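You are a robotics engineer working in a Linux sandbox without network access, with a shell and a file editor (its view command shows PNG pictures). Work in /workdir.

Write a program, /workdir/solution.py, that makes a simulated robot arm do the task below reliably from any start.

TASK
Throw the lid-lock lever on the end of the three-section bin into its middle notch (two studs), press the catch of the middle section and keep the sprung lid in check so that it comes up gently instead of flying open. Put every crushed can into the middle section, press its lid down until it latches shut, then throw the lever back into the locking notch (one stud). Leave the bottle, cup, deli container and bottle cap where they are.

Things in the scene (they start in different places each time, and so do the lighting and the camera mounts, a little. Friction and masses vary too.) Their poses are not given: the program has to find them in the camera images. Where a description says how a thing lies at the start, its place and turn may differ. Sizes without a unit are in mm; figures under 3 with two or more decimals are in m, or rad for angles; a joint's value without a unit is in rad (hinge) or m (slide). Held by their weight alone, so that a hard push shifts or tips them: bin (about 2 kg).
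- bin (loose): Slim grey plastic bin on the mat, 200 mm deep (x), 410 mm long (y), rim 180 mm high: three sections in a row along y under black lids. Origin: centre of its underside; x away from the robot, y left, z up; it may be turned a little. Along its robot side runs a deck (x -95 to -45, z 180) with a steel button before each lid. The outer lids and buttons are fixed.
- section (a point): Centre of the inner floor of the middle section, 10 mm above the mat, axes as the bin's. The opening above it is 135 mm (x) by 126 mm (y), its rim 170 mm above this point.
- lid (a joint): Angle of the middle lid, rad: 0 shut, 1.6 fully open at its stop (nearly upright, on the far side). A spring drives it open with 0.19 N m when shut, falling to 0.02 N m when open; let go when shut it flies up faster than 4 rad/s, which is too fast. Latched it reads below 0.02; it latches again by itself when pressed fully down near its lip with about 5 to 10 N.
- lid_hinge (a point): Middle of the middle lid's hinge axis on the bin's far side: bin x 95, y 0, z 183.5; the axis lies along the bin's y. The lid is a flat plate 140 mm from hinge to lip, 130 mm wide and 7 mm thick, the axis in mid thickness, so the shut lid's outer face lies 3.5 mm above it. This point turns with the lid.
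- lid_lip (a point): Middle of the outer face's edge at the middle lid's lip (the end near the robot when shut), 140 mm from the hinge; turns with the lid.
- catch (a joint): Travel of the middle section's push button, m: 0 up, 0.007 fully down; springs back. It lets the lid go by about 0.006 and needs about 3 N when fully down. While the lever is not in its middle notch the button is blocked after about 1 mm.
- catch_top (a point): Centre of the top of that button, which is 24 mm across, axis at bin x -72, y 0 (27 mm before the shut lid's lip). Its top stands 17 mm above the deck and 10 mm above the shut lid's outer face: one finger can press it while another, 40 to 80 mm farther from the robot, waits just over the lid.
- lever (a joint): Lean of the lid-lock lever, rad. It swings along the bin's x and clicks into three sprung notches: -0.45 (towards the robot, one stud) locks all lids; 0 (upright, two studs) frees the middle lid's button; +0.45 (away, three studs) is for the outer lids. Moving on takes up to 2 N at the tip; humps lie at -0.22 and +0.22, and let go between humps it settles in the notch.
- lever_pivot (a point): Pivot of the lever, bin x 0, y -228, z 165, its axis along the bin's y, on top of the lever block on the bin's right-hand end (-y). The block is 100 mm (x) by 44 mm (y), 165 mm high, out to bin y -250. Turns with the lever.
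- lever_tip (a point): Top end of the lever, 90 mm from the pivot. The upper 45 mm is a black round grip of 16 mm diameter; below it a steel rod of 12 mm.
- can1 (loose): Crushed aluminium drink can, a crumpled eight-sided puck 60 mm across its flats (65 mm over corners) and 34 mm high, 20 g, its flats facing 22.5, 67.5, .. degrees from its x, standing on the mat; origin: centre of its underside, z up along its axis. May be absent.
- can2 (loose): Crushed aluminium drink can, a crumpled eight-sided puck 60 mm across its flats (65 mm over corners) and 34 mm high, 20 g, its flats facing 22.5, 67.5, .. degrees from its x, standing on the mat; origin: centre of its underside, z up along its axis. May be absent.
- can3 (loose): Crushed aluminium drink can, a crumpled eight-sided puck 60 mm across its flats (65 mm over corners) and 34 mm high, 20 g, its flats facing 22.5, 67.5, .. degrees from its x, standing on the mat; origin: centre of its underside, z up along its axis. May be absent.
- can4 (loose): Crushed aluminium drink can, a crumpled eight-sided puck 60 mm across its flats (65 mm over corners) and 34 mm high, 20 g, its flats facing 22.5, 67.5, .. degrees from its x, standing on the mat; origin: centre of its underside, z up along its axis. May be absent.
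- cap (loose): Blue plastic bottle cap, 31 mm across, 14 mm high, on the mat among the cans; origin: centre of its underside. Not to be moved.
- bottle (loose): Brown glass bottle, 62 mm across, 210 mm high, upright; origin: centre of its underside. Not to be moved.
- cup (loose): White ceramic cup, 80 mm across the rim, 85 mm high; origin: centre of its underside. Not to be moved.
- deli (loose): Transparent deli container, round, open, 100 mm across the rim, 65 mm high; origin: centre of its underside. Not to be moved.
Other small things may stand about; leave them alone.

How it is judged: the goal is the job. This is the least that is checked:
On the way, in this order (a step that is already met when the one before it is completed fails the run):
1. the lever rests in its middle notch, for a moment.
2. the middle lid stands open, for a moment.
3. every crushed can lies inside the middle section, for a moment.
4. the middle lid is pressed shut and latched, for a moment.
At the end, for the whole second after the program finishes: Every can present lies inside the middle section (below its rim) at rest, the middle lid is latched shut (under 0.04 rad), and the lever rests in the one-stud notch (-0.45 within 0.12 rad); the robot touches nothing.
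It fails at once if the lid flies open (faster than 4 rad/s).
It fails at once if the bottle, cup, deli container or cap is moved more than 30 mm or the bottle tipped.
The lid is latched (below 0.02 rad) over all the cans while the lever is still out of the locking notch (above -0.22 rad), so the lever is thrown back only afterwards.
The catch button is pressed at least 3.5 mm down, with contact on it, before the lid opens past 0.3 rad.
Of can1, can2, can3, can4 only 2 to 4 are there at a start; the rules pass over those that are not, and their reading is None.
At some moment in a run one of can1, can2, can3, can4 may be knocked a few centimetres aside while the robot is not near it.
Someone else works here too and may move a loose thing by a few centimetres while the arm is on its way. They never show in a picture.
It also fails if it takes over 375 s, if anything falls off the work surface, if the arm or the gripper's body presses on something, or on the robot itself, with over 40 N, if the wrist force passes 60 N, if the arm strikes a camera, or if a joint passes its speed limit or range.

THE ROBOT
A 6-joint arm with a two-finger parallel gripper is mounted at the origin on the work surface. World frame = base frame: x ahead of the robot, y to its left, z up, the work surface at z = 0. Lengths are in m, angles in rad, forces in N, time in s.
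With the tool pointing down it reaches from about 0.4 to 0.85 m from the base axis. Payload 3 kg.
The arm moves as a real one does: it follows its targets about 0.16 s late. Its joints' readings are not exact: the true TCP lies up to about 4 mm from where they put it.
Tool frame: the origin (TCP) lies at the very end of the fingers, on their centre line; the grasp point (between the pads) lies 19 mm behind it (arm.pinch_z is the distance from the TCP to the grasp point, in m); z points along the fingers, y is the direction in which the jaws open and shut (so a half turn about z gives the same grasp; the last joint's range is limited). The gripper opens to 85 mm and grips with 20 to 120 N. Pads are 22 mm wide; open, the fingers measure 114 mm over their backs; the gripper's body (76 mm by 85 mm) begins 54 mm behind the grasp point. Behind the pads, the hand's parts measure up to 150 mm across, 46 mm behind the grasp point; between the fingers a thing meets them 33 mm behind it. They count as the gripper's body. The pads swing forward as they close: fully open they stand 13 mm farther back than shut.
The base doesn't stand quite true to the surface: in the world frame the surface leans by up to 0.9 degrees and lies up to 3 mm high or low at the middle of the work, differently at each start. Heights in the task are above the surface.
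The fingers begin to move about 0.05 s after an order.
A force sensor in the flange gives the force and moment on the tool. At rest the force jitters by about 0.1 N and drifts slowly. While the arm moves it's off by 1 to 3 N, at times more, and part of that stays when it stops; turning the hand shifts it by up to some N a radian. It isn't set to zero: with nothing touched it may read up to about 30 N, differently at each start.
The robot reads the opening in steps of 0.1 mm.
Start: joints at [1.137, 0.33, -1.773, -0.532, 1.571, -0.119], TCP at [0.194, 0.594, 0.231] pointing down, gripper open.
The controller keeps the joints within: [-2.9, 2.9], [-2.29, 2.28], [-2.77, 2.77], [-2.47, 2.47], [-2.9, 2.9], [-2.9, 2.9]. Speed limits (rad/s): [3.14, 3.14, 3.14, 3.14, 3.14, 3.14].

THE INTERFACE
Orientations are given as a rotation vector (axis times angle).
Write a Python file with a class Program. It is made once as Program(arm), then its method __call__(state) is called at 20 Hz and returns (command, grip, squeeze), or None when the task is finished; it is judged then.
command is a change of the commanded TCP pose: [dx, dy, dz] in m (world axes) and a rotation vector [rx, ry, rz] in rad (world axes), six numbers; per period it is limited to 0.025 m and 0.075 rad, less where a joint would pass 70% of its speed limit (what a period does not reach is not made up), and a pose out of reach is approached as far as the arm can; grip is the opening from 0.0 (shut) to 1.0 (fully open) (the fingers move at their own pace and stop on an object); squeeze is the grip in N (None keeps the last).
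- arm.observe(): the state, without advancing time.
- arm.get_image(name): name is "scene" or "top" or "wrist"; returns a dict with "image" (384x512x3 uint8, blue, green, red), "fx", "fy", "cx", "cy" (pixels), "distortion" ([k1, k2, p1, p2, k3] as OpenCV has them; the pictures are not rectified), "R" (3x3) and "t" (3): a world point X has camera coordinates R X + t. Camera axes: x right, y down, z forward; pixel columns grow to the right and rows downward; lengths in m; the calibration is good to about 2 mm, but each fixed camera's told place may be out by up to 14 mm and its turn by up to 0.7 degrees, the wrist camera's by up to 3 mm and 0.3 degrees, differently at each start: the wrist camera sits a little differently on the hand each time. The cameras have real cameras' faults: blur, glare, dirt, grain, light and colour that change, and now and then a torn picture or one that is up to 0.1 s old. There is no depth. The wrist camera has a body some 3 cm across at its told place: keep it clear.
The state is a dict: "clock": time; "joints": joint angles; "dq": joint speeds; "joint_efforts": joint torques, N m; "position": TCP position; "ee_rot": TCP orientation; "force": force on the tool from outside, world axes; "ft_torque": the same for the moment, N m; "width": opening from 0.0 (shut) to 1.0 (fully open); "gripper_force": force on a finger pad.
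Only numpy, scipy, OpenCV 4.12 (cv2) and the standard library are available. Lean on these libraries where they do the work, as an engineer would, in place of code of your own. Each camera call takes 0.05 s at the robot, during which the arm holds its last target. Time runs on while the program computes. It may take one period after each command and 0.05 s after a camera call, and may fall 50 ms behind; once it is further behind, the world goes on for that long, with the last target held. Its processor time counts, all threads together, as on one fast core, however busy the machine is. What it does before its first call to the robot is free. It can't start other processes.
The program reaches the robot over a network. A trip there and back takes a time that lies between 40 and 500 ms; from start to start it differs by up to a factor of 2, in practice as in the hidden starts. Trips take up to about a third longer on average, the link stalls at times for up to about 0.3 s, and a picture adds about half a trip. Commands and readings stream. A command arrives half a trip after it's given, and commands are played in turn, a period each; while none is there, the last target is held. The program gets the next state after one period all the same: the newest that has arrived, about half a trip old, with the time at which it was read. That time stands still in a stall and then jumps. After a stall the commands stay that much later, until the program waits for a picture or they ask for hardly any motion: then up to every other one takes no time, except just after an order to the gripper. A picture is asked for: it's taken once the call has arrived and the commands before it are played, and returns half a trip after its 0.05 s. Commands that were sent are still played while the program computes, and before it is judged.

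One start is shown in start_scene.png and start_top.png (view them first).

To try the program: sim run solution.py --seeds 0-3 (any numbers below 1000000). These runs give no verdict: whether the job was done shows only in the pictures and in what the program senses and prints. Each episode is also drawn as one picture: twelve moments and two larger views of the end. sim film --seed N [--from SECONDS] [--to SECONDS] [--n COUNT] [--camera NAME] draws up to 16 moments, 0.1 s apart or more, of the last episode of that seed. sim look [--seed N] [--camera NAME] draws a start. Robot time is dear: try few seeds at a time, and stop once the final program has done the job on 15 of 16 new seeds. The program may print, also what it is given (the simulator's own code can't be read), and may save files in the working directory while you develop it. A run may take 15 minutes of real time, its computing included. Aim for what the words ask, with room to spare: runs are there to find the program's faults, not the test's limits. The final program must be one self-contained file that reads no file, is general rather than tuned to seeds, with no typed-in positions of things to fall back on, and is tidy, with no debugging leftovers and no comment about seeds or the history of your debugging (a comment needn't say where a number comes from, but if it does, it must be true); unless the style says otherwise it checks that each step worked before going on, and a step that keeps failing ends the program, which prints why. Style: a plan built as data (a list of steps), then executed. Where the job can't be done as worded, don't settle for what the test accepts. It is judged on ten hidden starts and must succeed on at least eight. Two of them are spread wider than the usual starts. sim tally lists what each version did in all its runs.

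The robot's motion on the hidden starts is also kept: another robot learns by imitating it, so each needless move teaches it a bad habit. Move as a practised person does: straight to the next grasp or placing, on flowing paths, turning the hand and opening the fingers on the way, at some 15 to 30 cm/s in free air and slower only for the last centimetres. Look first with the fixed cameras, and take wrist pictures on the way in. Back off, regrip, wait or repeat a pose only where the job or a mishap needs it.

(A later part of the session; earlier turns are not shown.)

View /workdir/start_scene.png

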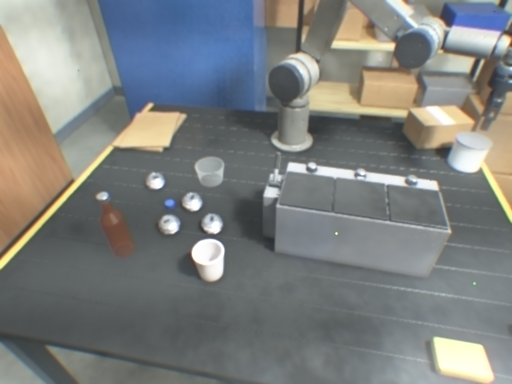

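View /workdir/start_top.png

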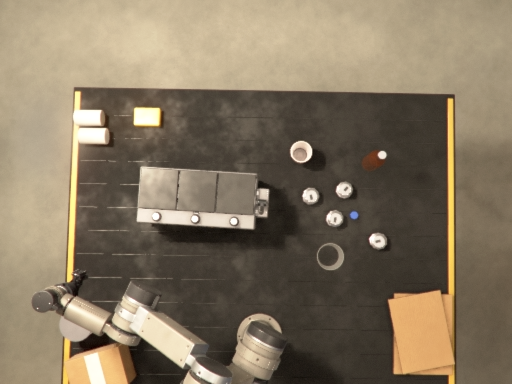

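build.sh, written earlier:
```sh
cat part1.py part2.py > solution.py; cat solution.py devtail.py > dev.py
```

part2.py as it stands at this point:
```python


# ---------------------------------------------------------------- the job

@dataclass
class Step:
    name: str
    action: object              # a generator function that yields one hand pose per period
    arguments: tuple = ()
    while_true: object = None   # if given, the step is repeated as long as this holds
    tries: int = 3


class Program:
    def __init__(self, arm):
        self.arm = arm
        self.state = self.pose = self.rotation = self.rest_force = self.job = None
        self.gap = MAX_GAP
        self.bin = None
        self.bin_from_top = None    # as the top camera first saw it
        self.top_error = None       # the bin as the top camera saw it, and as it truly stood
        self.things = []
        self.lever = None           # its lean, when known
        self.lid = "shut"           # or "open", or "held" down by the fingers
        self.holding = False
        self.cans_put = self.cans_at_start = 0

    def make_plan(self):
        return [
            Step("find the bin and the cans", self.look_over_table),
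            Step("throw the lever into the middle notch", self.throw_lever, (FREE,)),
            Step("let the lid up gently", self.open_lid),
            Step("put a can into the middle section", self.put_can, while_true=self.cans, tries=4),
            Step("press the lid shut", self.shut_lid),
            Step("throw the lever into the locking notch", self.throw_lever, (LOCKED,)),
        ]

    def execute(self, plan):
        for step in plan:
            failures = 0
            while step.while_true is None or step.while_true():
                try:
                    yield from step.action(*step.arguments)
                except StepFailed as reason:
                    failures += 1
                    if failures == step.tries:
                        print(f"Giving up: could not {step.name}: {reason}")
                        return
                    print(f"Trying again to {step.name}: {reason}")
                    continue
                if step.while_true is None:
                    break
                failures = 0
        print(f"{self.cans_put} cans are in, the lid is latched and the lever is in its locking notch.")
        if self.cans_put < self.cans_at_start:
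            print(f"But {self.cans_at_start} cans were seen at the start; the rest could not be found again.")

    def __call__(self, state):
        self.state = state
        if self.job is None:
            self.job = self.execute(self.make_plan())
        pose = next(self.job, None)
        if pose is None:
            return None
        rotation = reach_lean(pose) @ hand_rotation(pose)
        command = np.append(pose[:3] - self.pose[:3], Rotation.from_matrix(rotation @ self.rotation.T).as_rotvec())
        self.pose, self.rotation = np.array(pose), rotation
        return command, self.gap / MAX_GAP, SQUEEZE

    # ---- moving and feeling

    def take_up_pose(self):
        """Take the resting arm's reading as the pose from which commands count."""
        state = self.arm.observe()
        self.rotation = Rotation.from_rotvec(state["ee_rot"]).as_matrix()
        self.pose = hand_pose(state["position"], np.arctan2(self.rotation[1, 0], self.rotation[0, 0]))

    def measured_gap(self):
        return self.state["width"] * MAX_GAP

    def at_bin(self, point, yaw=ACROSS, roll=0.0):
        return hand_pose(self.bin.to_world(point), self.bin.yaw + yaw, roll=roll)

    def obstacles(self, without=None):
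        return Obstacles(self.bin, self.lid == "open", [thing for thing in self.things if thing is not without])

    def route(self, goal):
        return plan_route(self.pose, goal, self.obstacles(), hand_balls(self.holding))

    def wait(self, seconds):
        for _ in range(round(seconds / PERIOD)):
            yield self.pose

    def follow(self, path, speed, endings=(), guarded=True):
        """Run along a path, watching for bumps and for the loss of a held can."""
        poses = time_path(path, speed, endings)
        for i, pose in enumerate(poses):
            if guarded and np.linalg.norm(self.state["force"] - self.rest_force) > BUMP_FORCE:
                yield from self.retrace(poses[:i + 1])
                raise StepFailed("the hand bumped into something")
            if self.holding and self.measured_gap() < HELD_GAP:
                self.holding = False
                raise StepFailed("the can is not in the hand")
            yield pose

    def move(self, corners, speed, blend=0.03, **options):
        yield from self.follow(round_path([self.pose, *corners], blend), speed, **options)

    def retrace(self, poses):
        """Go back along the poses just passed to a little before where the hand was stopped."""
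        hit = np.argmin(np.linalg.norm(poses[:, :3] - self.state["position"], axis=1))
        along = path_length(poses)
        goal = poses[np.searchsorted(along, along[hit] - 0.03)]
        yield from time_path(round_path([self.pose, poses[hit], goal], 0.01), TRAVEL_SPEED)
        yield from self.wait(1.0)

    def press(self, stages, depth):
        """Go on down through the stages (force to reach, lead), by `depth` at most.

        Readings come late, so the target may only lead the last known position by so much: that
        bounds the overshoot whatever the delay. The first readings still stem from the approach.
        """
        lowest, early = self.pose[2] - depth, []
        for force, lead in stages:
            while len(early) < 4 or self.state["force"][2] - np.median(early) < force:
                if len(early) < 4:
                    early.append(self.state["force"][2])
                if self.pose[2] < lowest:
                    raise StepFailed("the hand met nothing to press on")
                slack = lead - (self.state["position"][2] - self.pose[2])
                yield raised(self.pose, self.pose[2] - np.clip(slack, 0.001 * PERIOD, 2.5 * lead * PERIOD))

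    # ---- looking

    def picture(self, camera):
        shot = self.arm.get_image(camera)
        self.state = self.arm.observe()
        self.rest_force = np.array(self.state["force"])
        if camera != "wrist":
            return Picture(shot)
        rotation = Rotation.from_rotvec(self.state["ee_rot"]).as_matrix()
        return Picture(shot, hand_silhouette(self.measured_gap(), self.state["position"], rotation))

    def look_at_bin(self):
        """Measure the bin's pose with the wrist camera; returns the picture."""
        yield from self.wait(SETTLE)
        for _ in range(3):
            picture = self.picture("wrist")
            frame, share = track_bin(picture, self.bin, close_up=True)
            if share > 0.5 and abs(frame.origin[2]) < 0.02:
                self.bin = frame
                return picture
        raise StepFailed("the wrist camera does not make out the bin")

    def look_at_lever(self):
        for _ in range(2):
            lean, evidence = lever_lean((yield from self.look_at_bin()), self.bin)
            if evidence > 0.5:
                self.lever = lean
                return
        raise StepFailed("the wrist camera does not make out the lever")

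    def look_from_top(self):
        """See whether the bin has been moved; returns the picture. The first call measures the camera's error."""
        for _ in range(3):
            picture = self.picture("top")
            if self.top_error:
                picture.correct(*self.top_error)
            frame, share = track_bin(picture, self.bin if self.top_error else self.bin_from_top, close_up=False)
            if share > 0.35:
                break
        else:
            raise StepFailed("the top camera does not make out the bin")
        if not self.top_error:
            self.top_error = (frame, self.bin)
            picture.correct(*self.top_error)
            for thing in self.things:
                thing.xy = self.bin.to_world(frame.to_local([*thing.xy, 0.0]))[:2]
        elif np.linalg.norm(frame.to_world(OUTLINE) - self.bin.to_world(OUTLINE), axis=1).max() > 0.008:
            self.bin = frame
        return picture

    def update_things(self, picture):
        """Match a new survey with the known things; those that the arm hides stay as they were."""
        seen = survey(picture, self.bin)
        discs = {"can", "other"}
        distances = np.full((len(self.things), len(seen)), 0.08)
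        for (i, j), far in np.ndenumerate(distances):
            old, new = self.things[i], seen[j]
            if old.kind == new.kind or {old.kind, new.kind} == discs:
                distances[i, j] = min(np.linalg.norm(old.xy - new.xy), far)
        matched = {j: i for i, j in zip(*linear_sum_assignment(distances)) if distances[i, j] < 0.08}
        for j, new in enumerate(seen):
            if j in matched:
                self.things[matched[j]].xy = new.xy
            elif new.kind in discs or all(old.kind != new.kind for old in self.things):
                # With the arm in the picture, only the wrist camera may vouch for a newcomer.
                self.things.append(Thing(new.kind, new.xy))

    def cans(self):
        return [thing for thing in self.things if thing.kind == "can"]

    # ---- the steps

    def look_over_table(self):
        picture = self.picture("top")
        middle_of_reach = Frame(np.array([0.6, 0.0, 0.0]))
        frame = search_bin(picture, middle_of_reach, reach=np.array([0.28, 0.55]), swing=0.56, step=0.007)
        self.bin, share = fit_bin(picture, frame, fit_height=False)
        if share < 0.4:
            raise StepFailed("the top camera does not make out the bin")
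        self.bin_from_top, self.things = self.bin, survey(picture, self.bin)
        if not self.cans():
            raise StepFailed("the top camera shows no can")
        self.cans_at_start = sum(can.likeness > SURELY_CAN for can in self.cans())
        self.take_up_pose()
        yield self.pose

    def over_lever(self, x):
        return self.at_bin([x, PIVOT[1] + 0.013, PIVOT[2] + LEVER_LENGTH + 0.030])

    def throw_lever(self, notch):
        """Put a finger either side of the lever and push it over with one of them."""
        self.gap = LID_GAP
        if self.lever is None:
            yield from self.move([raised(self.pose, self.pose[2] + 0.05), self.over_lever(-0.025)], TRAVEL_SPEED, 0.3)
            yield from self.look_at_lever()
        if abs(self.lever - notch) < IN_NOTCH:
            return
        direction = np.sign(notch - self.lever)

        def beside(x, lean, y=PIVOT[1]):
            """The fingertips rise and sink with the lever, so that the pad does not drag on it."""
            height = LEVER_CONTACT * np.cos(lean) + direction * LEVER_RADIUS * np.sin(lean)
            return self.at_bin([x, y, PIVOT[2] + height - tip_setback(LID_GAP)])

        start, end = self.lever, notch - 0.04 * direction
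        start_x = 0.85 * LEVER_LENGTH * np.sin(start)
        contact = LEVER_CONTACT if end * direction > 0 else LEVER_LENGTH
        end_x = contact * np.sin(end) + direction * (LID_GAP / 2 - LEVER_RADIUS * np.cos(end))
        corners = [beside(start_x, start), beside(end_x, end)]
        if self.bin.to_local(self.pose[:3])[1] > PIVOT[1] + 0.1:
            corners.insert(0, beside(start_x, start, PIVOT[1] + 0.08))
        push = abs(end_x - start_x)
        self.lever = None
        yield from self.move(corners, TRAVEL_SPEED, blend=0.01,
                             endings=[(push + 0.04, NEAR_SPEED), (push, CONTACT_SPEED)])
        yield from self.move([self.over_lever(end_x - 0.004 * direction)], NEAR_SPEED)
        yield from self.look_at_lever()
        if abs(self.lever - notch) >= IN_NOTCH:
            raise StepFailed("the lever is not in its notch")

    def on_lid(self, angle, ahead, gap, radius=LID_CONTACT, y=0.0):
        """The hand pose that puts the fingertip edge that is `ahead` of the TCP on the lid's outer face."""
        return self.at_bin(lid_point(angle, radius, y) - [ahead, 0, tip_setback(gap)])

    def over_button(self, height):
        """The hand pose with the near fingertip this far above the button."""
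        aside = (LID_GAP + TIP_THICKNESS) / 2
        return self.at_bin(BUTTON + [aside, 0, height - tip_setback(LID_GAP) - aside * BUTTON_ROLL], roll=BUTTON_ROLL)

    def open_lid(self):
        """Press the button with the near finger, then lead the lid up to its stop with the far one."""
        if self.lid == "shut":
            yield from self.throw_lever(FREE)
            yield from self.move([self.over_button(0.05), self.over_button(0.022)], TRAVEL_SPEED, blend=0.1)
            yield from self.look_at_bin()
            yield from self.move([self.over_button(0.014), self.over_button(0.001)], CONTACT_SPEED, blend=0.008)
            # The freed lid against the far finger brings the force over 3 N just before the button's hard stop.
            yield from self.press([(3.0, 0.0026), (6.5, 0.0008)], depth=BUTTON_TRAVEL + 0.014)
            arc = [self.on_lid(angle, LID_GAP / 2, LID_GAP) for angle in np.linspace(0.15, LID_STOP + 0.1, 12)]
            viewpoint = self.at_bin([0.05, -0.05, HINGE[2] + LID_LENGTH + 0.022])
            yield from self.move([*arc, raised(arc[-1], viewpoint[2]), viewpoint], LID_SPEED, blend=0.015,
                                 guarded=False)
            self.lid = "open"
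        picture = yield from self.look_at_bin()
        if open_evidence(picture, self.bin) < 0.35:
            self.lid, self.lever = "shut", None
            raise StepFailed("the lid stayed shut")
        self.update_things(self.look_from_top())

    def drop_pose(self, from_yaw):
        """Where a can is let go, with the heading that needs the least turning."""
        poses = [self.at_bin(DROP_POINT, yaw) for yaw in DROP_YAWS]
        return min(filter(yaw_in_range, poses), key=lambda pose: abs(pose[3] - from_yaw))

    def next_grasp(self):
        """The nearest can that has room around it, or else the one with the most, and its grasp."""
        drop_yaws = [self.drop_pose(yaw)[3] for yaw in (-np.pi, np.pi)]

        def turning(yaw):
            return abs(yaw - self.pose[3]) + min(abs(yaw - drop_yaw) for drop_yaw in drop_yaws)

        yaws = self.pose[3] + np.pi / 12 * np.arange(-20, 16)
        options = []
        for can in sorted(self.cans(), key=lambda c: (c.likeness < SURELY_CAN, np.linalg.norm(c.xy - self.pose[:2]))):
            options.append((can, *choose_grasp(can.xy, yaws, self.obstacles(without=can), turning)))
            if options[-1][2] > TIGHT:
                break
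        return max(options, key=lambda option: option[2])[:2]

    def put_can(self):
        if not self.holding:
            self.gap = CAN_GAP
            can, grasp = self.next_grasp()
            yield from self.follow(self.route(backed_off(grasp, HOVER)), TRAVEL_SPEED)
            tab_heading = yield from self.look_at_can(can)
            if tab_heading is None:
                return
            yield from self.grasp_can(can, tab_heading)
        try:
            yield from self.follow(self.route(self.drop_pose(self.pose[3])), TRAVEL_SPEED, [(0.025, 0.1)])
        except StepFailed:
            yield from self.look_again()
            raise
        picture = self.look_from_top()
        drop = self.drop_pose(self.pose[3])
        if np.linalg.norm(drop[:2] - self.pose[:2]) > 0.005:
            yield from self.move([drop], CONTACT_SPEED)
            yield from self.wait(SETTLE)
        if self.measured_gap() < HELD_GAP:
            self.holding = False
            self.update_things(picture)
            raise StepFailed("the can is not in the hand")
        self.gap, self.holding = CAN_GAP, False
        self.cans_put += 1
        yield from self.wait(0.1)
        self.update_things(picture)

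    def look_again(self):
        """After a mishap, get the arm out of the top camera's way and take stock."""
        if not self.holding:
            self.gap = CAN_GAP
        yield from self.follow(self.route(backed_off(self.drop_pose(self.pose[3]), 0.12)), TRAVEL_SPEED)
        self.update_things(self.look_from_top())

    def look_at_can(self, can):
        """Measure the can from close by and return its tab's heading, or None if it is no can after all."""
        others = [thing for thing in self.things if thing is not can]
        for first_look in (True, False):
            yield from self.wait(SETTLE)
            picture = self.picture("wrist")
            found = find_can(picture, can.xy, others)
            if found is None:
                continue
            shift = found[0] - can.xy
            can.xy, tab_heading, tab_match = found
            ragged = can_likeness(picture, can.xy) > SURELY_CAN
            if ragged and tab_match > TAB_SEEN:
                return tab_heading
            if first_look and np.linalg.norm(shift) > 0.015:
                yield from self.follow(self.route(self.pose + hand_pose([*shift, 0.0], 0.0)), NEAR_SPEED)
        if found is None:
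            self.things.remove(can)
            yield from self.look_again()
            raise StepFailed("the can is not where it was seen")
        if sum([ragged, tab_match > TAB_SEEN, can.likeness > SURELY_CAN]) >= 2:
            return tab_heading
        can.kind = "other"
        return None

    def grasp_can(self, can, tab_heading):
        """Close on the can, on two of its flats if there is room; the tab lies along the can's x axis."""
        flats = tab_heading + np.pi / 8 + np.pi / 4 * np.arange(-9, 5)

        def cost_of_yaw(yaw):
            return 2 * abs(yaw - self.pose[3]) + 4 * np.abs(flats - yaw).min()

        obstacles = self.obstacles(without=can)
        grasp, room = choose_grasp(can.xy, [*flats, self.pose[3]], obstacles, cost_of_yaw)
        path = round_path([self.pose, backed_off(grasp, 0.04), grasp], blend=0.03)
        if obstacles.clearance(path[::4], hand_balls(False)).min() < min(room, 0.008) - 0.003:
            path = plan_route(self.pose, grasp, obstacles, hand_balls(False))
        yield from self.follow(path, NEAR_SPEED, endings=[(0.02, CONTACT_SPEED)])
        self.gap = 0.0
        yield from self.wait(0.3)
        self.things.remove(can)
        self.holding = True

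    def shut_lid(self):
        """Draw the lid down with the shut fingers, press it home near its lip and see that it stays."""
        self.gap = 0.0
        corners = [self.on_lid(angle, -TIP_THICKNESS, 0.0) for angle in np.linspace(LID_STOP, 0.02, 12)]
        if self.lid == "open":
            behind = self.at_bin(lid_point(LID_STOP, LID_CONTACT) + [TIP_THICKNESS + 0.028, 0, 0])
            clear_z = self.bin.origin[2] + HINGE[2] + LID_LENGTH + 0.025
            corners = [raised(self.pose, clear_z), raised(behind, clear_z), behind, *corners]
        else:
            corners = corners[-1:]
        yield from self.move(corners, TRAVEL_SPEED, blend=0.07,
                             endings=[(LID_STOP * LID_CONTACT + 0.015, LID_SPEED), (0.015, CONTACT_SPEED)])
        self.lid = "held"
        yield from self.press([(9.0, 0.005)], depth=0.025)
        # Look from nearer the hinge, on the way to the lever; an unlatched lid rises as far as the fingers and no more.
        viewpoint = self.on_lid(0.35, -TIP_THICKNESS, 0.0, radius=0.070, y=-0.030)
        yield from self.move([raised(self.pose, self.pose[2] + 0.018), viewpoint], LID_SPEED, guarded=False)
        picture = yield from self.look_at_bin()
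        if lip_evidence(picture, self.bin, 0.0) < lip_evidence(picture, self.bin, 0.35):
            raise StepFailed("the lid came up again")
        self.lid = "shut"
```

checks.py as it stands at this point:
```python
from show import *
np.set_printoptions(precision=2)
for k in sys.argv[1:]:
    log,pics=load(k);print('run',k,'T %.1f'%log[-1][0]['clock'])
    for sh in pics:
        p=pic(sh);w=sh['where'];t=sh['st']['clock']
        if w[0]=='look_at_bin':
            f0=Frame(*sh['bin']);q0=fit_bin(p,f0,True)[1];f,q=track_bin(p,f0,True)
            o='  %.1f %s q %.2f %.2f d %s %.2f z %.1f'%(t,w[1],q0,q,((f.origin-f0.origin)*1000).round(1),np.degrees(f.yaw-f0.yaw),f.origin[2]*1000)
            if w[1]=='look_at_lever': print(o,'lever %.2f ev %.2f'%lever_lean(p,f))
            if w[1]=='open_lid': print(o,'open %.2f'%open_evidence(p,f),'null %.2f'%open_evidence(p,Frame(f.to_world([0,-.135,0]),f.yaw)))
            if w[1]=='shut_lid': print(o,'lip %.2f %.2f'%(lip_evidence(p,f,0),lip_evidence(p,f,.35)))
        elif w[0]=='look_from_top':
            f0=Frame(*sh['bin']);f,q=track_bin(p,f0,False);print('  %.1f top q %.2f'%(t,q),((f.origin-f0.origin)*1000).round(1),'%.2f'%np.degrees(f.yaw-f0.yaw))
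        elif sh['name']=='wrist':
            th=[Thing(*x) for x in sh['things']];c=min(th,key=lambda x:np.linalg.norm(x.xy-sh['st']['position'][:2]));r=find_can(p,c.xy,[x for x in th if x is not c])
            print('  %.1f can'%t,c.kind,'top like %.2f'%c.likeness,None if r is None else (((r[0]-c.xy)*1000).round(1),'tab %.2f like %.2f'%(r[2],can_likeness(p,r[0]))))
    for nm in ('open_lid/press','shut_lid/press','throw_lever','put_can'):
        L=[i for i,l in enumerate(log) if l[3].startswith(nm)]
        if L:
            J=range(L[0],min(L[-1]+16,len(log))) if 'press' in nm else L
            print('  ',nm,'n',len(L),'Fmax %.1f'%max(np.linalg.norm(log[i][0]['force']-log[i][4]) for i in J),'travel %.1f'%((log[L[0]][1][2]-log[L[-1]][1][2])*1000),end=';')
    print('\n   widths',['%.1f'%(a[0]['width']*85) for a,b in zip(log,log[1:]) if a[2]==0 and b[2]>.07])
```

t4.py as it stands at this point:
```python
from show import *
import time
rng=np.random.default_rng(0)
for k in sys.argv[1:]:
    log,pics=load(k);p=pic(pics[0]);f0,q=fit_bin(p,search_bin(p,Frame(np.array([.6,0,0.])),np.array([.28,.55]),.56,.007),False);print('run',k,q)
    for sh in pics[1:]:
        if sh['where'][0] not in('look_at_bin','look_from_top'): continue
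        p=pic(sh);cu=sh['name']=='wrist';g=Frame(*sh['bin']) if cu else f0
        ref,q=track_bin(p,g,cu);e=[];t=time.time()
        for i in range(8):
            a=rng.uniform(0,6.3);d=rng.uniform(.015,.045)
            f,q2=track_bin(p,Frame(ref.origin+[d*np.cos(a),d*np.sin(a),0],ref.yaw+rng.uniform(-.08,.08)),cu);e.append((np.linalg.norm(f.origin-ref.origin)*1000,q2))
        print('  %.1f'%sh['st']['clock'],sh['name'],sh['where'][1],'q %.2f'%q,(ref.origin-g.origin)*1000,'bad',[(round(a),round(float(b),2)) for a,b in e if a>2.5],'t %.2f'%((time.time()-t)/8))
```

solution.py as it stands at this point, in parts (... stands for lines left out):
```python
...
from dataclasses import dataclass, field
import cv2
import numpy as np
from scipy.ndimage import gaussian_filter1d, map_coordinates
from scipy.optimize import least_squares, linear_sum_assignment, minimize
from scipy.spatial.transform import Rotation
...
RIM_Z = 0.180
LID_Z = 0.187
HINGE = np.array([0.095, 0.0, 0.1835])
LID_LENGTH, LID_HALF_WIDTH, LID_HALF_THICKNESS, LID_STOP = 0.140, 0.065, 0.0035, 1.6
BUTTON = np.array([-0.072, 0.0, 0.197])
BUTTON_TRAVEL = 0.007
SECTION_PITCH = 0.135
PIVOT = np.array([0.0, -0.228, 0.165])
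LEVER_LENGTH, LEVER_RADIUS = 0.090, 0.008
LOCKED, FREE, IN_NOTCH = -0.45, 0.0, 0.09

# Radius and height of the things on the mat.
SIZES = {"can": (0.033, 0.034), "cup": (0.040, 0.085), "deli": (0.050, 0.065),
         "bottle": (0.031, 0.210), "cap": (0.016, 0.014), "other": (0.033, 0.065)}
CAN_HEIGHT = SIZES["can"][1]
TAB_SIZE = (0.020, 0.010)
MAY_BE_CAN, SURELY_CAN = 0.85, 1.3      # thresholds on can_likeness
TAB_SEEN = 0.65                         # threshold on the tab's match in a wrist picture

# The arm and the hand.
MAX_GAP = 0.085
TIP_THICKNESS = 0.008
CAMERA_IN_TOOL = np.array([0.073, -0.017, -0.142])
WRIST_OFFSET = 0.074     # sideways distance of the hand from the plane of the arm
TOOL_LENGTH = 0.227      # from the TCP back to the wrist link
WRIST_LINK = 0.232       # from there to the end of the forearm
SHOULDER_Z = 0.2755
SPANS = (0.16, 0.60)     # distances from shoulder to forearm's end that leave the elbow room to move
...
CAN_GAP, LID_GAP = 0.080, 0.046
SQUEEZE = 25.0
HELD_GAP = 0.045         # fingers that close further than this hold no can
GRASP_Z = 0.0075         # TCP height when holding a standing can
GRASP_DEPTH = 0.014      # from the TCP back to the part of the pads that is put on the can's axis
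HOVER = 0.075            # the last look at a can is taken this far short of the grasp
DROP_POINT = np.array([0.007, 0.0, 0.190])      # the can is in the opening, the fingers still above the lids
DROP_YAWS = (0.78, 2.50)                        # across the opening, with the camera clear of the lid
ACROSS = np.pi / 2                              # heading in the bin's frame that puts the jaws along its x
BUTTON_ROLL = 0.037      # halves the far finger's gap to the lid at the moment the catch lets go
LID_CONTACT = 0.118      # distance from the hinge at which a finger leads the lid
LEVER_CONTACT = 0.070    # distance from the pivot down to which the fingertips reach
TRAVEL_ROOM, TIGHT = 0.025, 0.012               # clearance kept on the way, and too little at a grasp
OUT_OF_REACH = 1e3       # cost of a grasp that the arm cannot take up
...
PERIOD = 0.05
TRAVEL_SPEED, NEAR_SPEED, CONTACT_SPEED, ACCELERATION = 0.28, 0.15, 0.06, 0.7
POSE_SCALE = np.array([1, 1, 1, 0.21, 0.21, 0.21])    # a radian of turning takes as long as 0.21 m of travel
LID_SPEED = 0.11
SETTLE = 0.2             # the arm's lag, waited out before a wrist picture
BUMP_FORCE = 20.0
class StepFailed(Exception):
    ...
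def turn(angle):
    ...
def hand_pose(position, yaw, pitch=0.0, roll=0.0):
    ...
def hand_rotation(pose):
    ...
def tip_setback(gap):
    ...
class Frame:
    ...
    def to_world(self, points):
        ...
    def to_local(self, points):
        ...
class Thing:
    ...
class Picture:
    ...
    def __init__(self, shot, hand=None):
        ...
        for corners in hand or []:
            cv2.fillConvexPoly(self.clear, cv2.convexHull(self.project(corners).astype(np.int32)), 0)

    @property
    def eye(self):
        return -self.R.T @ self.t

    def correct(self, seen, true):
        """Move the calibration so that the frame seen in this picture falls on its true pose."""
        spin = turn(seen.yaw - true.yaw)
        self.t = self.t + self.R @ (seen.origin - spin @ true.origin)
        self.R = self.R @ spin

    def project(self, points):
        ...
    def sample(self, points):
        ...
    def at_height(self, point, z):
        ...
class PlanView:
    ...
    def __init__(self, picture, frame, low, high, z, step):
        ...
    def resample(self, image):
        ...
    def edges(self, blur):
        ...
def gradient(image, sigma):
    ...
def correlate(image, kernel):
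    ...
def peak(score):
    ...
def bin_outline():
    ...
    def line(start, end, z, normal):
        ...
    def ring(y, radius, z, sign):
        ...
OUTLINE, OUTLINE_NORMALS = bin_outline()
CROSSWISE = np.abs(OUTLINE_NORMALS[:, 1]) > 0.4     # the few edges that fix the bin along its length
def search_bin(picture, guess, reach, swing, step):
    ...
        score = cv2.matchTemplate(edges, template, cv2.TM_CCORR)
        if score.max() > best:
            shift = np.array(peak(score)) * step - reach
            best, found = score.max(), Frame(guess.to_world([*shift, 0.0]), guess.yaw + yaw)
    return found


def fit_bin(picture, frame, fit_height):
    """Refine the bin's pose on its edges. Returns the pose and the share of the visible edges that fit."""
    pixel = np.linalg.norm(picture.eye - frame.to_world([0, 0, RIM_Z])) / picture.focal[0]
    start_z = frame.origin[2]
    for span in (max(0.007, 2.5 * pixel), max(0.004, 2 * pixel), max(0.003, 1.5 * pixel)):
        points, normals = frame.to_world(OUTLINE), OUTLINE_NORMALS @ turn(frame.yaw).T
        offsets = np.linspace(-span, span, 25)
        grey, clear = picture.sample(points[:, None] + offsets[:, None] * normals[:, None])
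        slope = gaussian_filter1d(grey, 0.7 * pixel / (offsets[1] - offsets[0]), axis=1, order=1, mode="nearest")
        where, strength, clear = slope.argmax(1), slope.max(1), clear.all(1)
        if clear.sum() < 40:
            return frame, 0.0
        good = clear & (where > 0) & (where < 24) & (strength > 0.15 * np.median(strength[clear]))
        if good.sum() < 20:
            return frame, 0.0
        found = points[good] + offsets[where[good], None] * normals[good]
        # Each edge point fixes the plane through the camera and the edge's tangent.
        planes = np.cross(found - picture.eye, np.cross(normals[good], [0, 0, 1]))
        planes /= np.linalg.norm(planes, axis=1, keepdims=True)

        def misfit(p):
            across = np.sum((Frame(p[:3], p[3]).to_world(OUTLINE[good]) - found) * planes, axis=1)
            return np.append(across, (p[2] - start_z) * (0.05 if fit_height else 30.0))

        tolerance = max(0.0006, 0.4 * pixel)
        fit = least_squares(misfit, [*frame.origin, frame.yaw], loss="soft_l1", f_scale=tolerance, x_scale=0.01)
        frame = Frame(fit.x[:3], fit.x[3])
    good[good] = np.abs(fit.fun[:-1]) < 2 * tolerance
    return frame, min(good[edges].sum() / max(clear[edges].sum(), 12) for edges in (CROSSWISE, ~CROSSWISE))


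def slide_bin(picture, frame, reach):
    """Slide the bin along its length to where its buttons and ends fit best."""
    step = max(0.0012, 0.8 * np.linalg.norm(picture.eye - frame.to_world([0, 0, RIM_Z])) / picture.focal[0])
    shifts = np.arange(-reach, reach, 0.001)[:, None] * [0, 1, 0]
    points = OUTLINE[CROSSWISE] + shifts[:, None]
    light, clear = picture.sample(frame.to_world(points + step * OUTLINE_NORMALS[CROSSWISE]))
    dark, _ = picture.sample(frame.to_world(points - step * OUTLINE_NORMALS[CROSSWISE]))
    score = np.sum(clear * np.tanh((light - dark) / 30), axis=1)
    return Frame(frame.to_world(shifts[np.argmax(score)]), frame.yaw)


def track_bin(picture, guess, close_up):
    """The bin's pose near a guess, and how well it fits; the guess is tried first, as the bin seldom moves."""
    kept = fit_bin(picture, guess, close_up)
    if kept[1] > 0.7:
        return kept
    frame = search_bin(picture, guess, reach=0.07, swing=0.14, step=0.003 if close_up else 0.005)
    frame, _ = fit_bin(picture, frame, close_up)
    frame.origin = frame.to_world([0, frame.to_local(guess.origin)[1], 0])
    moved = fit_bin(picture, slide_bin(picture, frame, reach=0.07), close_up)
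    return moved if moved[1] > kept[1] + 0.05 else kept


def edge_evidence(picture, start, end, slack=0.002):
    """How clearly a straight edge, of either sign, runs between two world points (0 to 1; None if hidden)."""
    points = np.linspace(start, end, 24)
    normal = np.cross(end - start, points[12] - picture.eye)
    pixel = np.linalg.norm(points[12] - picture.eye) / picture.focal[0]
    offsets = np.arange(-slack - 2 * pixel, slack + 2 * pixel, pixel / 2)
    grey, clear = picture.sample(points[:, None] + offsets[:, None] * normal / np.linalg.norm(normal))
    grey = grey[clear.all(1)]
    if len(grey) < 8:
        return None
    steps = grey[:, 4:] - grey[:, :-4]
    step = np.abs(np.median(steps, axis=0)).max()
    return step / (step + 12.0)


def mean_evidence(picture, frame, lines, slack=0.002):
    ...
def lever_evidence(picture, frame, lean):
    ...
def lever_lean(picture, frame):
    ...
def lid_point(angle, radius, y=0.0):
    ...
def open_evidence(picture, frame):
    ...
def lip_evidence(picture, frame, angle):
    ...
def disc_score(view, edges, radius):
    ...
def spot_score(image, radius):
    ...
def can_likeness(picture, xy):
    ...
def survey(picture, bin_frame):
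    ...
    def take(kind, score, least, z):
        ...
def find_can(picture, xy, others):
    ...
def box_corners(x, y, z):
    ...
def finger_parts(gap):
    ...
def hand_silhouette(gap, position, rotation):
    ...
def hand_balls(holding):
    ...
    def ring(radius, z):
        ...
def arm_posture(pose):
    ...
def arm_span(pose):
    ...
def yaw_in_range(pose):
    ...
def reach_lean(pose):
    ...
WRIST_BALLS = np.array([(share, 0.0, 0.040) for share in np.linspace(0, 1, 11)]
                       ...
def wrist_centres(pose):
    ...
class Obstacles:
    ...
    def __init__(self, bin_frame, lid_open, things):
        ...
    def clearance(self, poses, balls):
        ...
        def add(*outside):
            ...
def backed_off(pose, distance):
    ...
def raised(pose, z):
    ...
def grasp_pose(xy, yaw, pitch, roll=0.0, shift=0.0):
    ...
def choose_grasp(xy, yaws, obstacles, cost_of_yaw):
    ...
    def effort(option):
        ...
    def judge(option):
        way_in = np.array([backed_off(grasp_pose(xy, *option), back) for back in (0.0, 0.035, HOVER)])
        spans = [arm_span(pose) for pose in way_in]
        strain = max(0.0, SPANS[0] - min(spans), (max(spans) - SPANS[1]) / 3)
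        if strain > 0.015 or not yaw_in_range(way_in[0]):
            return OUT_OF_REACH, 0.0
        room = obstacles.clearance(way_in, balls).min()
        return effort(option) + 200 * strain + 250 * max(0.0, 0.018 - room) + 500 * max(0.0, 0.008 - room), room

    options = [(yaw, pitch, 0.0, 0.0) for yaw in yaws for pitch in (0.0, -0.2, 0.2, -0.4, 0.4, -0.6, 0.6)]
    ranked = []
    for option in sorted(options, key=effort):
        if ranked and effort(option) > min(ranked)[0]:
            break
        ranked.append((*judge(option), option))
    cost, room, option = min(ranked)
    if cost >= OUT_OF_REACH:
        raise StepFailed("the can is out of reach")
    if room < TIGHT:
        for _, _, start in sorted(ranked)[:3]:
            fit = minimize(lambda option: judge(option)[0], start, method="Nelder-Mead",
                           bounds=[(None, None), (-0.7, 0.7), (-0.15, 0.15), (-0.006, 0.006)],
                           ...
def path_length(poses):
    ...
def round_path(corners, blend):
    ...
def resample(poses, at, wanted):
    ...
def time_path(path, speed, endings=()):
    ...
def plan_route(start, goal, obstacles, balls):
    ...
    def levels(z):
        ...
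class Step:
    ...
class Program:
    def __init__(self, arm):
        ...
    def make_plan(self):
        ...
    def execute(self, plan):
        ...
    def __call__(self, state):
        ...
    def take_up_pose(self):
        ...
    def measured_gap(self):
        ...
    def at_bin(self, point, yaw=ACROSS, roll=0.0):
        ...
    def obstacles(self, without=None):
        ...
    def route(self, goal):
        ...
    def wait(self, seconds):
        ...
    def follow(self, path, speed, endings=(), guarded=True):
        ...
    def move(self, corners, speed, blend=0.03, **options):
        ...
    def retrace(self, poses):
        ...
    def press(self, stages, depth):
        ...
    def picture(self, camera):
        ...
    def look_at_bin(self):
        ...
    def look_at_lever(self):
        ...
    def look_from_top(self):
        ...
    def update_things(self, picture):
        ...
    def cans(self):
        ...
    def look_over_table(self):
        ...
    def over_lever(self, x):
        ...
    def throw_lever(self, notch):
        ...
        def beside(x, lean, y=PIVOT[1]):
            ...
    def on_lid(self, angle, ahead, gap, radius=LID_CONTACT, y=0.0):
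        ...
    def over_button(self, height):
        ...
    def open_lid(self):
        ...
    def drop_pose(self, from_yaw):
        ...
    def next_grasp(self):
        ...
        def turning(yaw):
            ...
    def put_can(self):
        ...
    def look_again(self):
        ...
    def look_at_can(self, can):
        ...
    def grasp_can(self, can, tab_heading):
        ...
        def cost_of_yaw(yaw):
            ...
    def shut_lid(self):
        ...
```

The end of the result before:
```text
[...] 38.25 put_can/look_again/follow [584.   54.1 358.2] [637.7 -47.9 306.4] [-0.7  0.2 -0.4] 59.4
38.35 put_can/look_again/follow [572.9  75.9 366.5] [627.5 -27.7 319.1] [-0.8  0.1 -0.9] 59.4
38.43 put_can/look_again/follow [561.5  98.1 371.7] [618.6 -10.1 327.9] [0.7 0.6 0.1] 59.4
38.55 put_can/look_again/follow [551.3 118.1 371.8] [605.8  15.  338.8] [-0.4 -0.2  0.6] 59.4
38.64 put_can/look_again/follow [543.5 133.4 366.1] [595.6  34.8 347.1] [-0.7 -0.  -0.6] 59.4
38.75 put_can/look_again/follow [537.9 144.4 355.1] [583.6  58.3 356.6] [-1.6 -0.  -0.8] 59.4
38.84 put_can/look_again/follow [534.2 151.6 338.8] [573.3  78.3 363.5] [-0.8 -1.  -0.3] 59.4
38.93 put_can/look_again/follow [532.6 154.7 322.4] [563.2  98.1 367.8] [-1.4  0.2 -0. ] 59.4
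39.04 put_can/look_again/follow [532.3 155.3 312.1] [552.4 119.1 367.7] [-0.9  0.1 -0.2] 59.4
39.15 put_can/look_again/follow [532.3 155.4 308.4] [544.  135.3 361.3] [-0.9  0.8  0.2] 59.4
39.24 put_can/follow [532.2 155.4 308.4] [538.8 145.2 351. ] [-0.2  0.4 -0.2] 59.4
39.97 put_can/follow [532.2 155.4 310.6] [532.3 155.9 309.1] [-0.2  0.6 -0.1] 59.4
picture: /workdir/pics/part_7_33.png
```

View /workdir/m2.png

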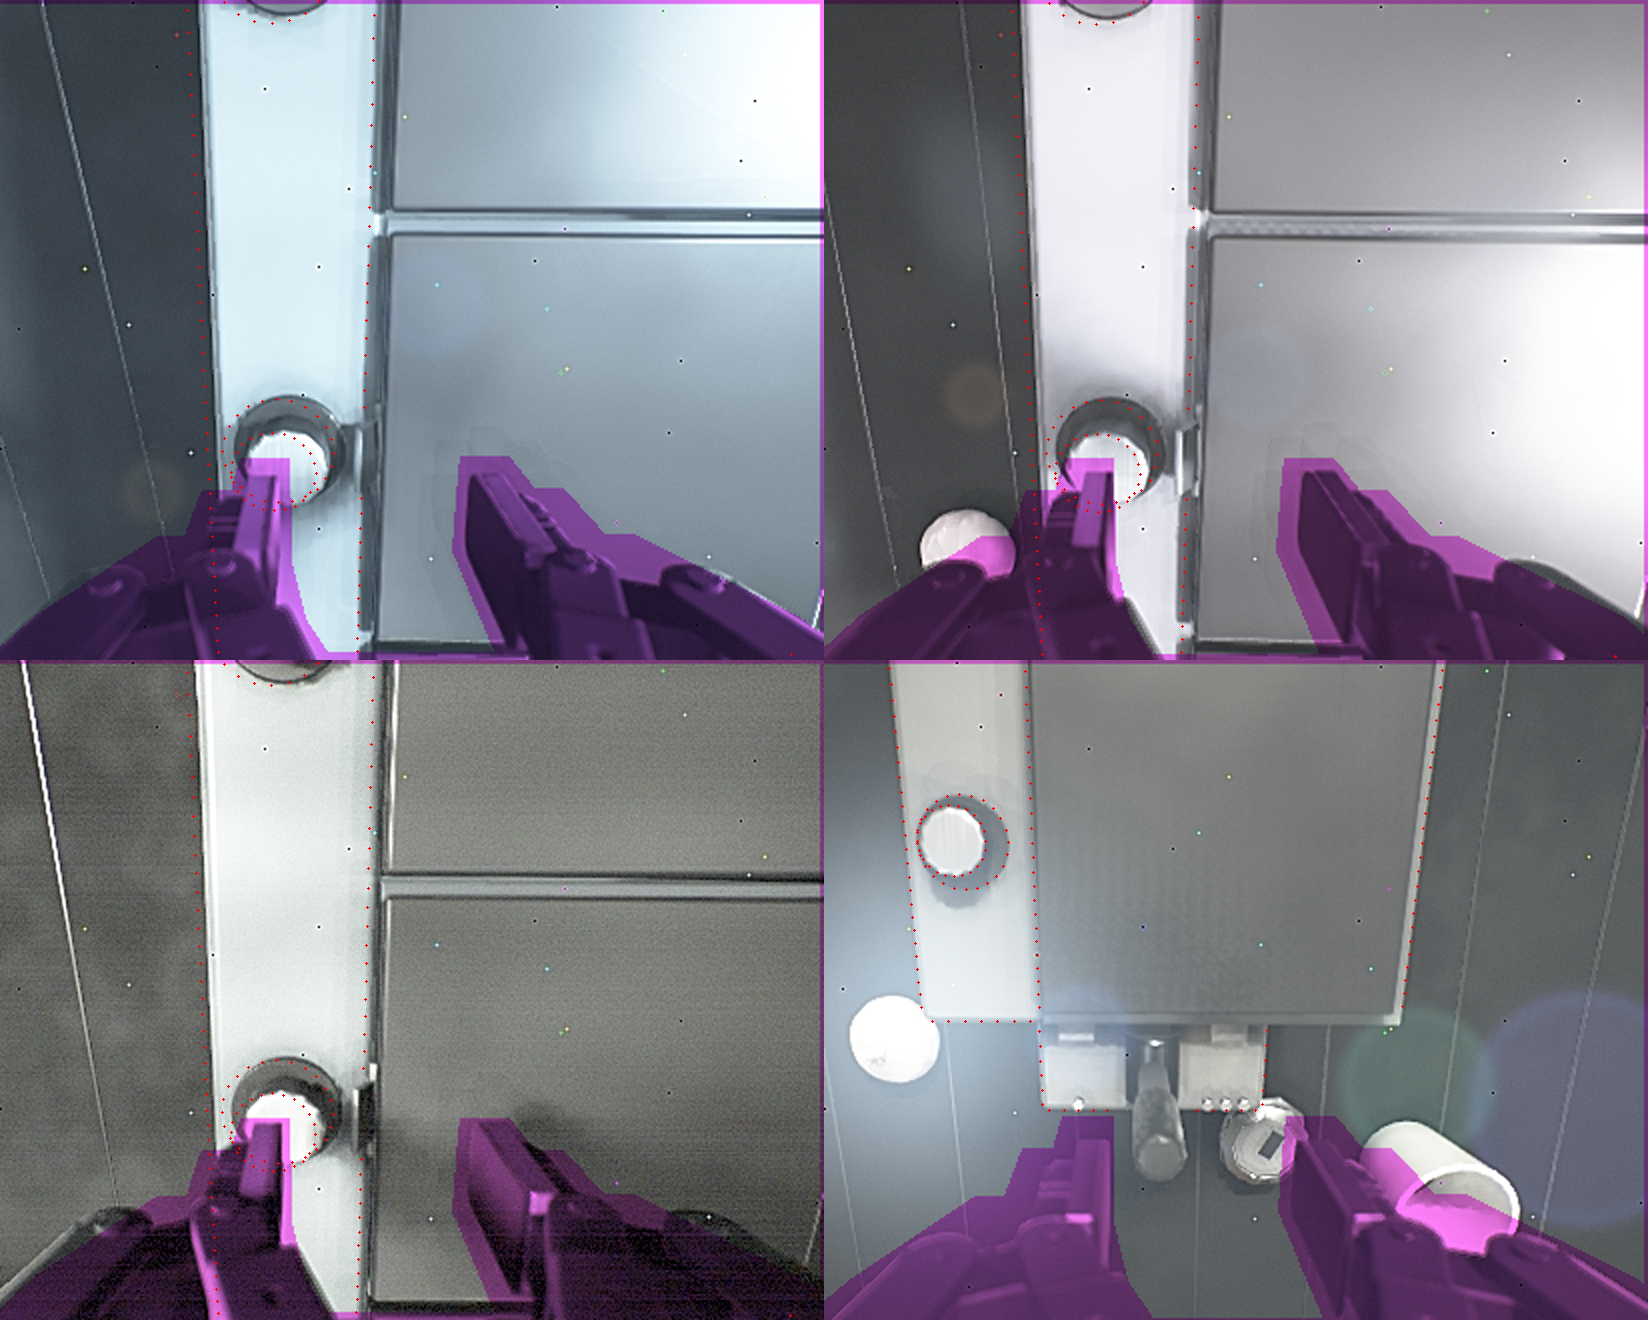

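```bash
cd /workdir; python3 - <<'E'
s=open('part1.py').read()
def rep(a,b):
    global s
    assert a in s,a
    s=s.replace(a,b)
rep('''    pixel = np.linalg.norm(picture.eye - frame.to_world([0, 0, RIM_Z])) / picture.focal[0]
''','''    pixel = picture.pixel_size(frame.to_world([0, 0, RIM_Z]))
''')
rep("0.8 * np.linalg.norm(picture.eye - frame.to_world([0, 0, RIM_Z])) / picture.focal[0])","0.8 * picture.pixel_size(frame.to_world([0, 0, RIM_Z])))")
rep("pixel = np.linalg.norm(points[12] - picture.eye) / picture.focal[0]","pixel = picture.pixel_size(points[12])")
rep('''    def correct(self''','''    def pixel_size(self, point):
        return np.linalg.norm(point - self.eye) / self.focal[0]

    def correct(self''')
rep("good[good] = np.abs(fit.fun[:-1]) < 2 * tolerance","good[good] = np.abs(fit.fun[:-1]) < max(0.0018, 0.8 * pixel)")
rep('''        tolerance = max(0.0006, 0.4 * pixel)
        fit = least_squares(misfit, [*frame.origin, frame.yaw], loss="soft_l1", f_scale=tolerance, x_scale=0.01)''','''        fit = least_squares(misfit, [*frame.origin, frame.yaw], loss="soft_l1", f_scale=max(0.0006, 0.4 * pixel),
                            x_scale=0.01)''')
rep('''            return np.append(across, (p[2] - start_z) * (0.05 if fit_height else 30.0))''','''            return np.append(across, (p[2] - start_z) * (0.05 if fit_height else 300.0))''')
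rep("def track_bin(picture, guess, close_up):","def track_bin(picture, guess, fit_height=False):")
rep("step=0.003 if close_up else 0.005)","step=max(0.003, 1.4 * picture.pixel_size(guess.origin)))")
s=s.replace("close_up)","fit_height)")
rep("(-0.15, 0.15)","(-0.1, 0.1)")
rep("TAB_SEEN = 0.65                         # threshold on the tab's match in a wrist picture","TAB_SEEN, TAB_PLAIN = 0.65, 0.8         # thresholds on the tab's match in a wrist picture")
open('part1.py','w').write(s)
s=open('part2.py').read()
rep('''    def look_at_bin(self):
        """Measure the bin's pose with the wrist camera; returns the picture."""''','''    def look_at_bin(self, fit_height=False):
        """Measure the bin's pose with the wrist camera; returns the picture. Its height needs both rims in view."""''')
rep("track_bin(picture, self.bin, close_up=True)","track_bin(picture, self.bin, fit_height)")
rep(", close_up=False)",")")
rep("lever_lean((yield from self.look_at_bin()), self.bin)","lever_lean((yield from self.look_at_bin(fit_height=True)), self.bin)")
rep('''    def follow(self, path, speed, endings=(), guarded=True):
        """Run along a path, watching for bumps and for the loss of a held can."""''','''    def follow(self, path, speed, endings=(), in_contact=0.0):
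        """Run along a path, watching for the loss of a held can and, after `in_contact` seconds, for bumps."""''')
rep("if guarded and np","if i * PERIOD >= in_contact and np")
rep("guarded=False)\n            self.lid","in_contact=np.inf)\n            self.lid")
rep("guarded=False","in_contact=np.inf")
rep("TRAVEL_SPEED, [(0.025, 0.1)])","TRAVEL_SPEED, [(0.025, 0.1)],\n                                   in_contact=1.2)")
rep("self.over_button(0.022)], TRAVEL_SPEED, blend=0.1)","self.over_button(0.012)], TRAVEL_SPEED, blend=0.1,\n                                 endings=[(0.015, 0.1)])")
rep("[self.over_button(0.014), self.over_button(0.001)], CONTACT_SPEED, blend=0.008)","[self.over_button(0.009), self.over_button(0.001)], CONTACT_SPEED, blend=0.004)")
rep("if ragged and tab_match > TAB_SEEN:","if tab_match > (TAB_SEEN if ragged else TAB_PLAIN):")
open('part2.py','w').write(s)
s=open('checks.py').read()
s=s.replace("q0=fit_bin(p,f0,True)[1];f,q=track_bin(p,f0,True)","h=w[1]=='look_at_lever';q0=fit_bin(p,f0,h)[1];f,q=track_bin(p,f0,h)")
open('checks.py','w').write(s)
s=open('t4.py').read()
s=s.replace("ref,q=track_bin(p,g,cu)","cu=sh['where'][1] in('look_at_lever','throw_lever');ref,q=track_bin(p,g,cu)").replace("for sh in pics[1:]:","for sh in (pics[1:4] if k in '56' else pics[1:]):")
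open('t4.py','w').write(s)
E
sh build.sh; python3 t4.py 4 5 6 7
```

```text
run 4 0.8484848484848485
  4.2 wrist look_at_lever q 0.92 [-14.4  -9.1   1. ] bad [] t 0.20
  7.2 wrist look_at_lever q 0.94 [-0.6  0.2 -0.7] bad [] t 0.20
  9.8 wrist look_at_lever q 0.96 [0.2 0.  0. ] bad [] t 0.15
  12.0 wrist open_lid q 0.90 [2.2 0.2 0. ] bad [] t 0.15
  16.4 wrist open_lid q 0.89 [ 0.1 -1.  -0. ] bad [] t 0.14
  18.4 wrist look_at_lever q 0.92 [-1.8  0.4  1.4] bad [] t 0.15
  20.6 wrist open_lid q 0.93 [2.  0.6 0. ] bad [] t 0.15
  27.3 wrist open_lid q 0.91 [ 0.3 -1.1 -0. ] bad [] t 0.14
  27.7 top open_lid q 0.69 [ 0.4 -0.   0. ] bad [] t 0.10
  34.7 top look_again q 0.71 [ 0.3 -0.7  0. ] bad [] t 0.13
  43.6 top put_can q 0.61 [ 0.3 -0.3  0. ] bad [] t 0.15
  55.6 top put_can q 0.59 [ 0.4 -0.6  0. ] bad [] t 0.15
  61.0 wrist shut_lid q 0.84 [0.3 0.3 0. ] bad [] t 0.21
  64.5 wrist look_at_lever q 0.90 [-2.9 -0.5 -0.7] bad [] t 0.16
run 5 0.946969696969697
  4.5 wrist look_at_lever q 0.70 [-5.7  2.1  2.4] bad [] t 0.15
  7.4 wrist look_at_lever q 0.73 [ 0.1 -0.5 -0.4] bad [] t 0.16
  9.6 wrist open_lid q 0.53 [ 2.6  0.7 -0. ] bad [(40, 0.53), (33, 0.46), (20, 0.5), (14, 0.51), (26, 0.45)] t 0.15
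run 6 0.946969696969697
  4.8 wrist look_at_lever q 0.78 [-8.5  9.2  2.4] bad [] t 0.21
  7.8 wrist look_at_lever q 0.82 [ 0.3 -0.1 -0.6] bad [] t 0.22
  10.1 wrist open_lid q 0.66 [ 2.1  0.6 -0. ] bad [] t 0.20
run 7 0.9015151515151515
  4.4 wrist look_at_lever q 0.96 [ 2.4  1.2 -1.3] bad [] t 0.20
  7.3 wrist look_at_lever q 0.98 [ 0.  -0.3  0.1] bad [] t 0.21
  9.4 wrist open_lid q 0.93 [ 1.8  0.2 -0. ] bad [] t 0.20
  18.9 wrist open_lid q 0.91 [17.8  2.8  0. ] bad [] t 0.15
  20.9 wrist look_at_lever q 0.98 [-1.6  0.3  0.7] bad [] t 0.18
  23.0 wrist open_lid q 0.96 [ 1.9  0.  -0. ] bad [] t 0.20
  29.3 wrist open_lid q 0.85 [-0.3 -0.3  0. ] bad [] t 0.16
  29.8 top open_lid q 0.70 [18.   2.6  0. ] bad [] t 0.10
  39.7 top look_again q 0.81 [18.1  2.4  0. ] bad [] t 0.11
  41.5 top put_can q 0.73 [18.2  2.3  0. ] bad [] t 0.09
  51.4 top put_can q 0.71 [18.2  2.3  0. ] bad [] t 0.09
  59.1 wrist shut_lid q 0.83 [ 0.5  0.5 -0. ] bad [] t 0.14
  62.5 wrist look_at_lever q 0.96 [-1.2  0.6  2.7] bad [] t 0.15
```

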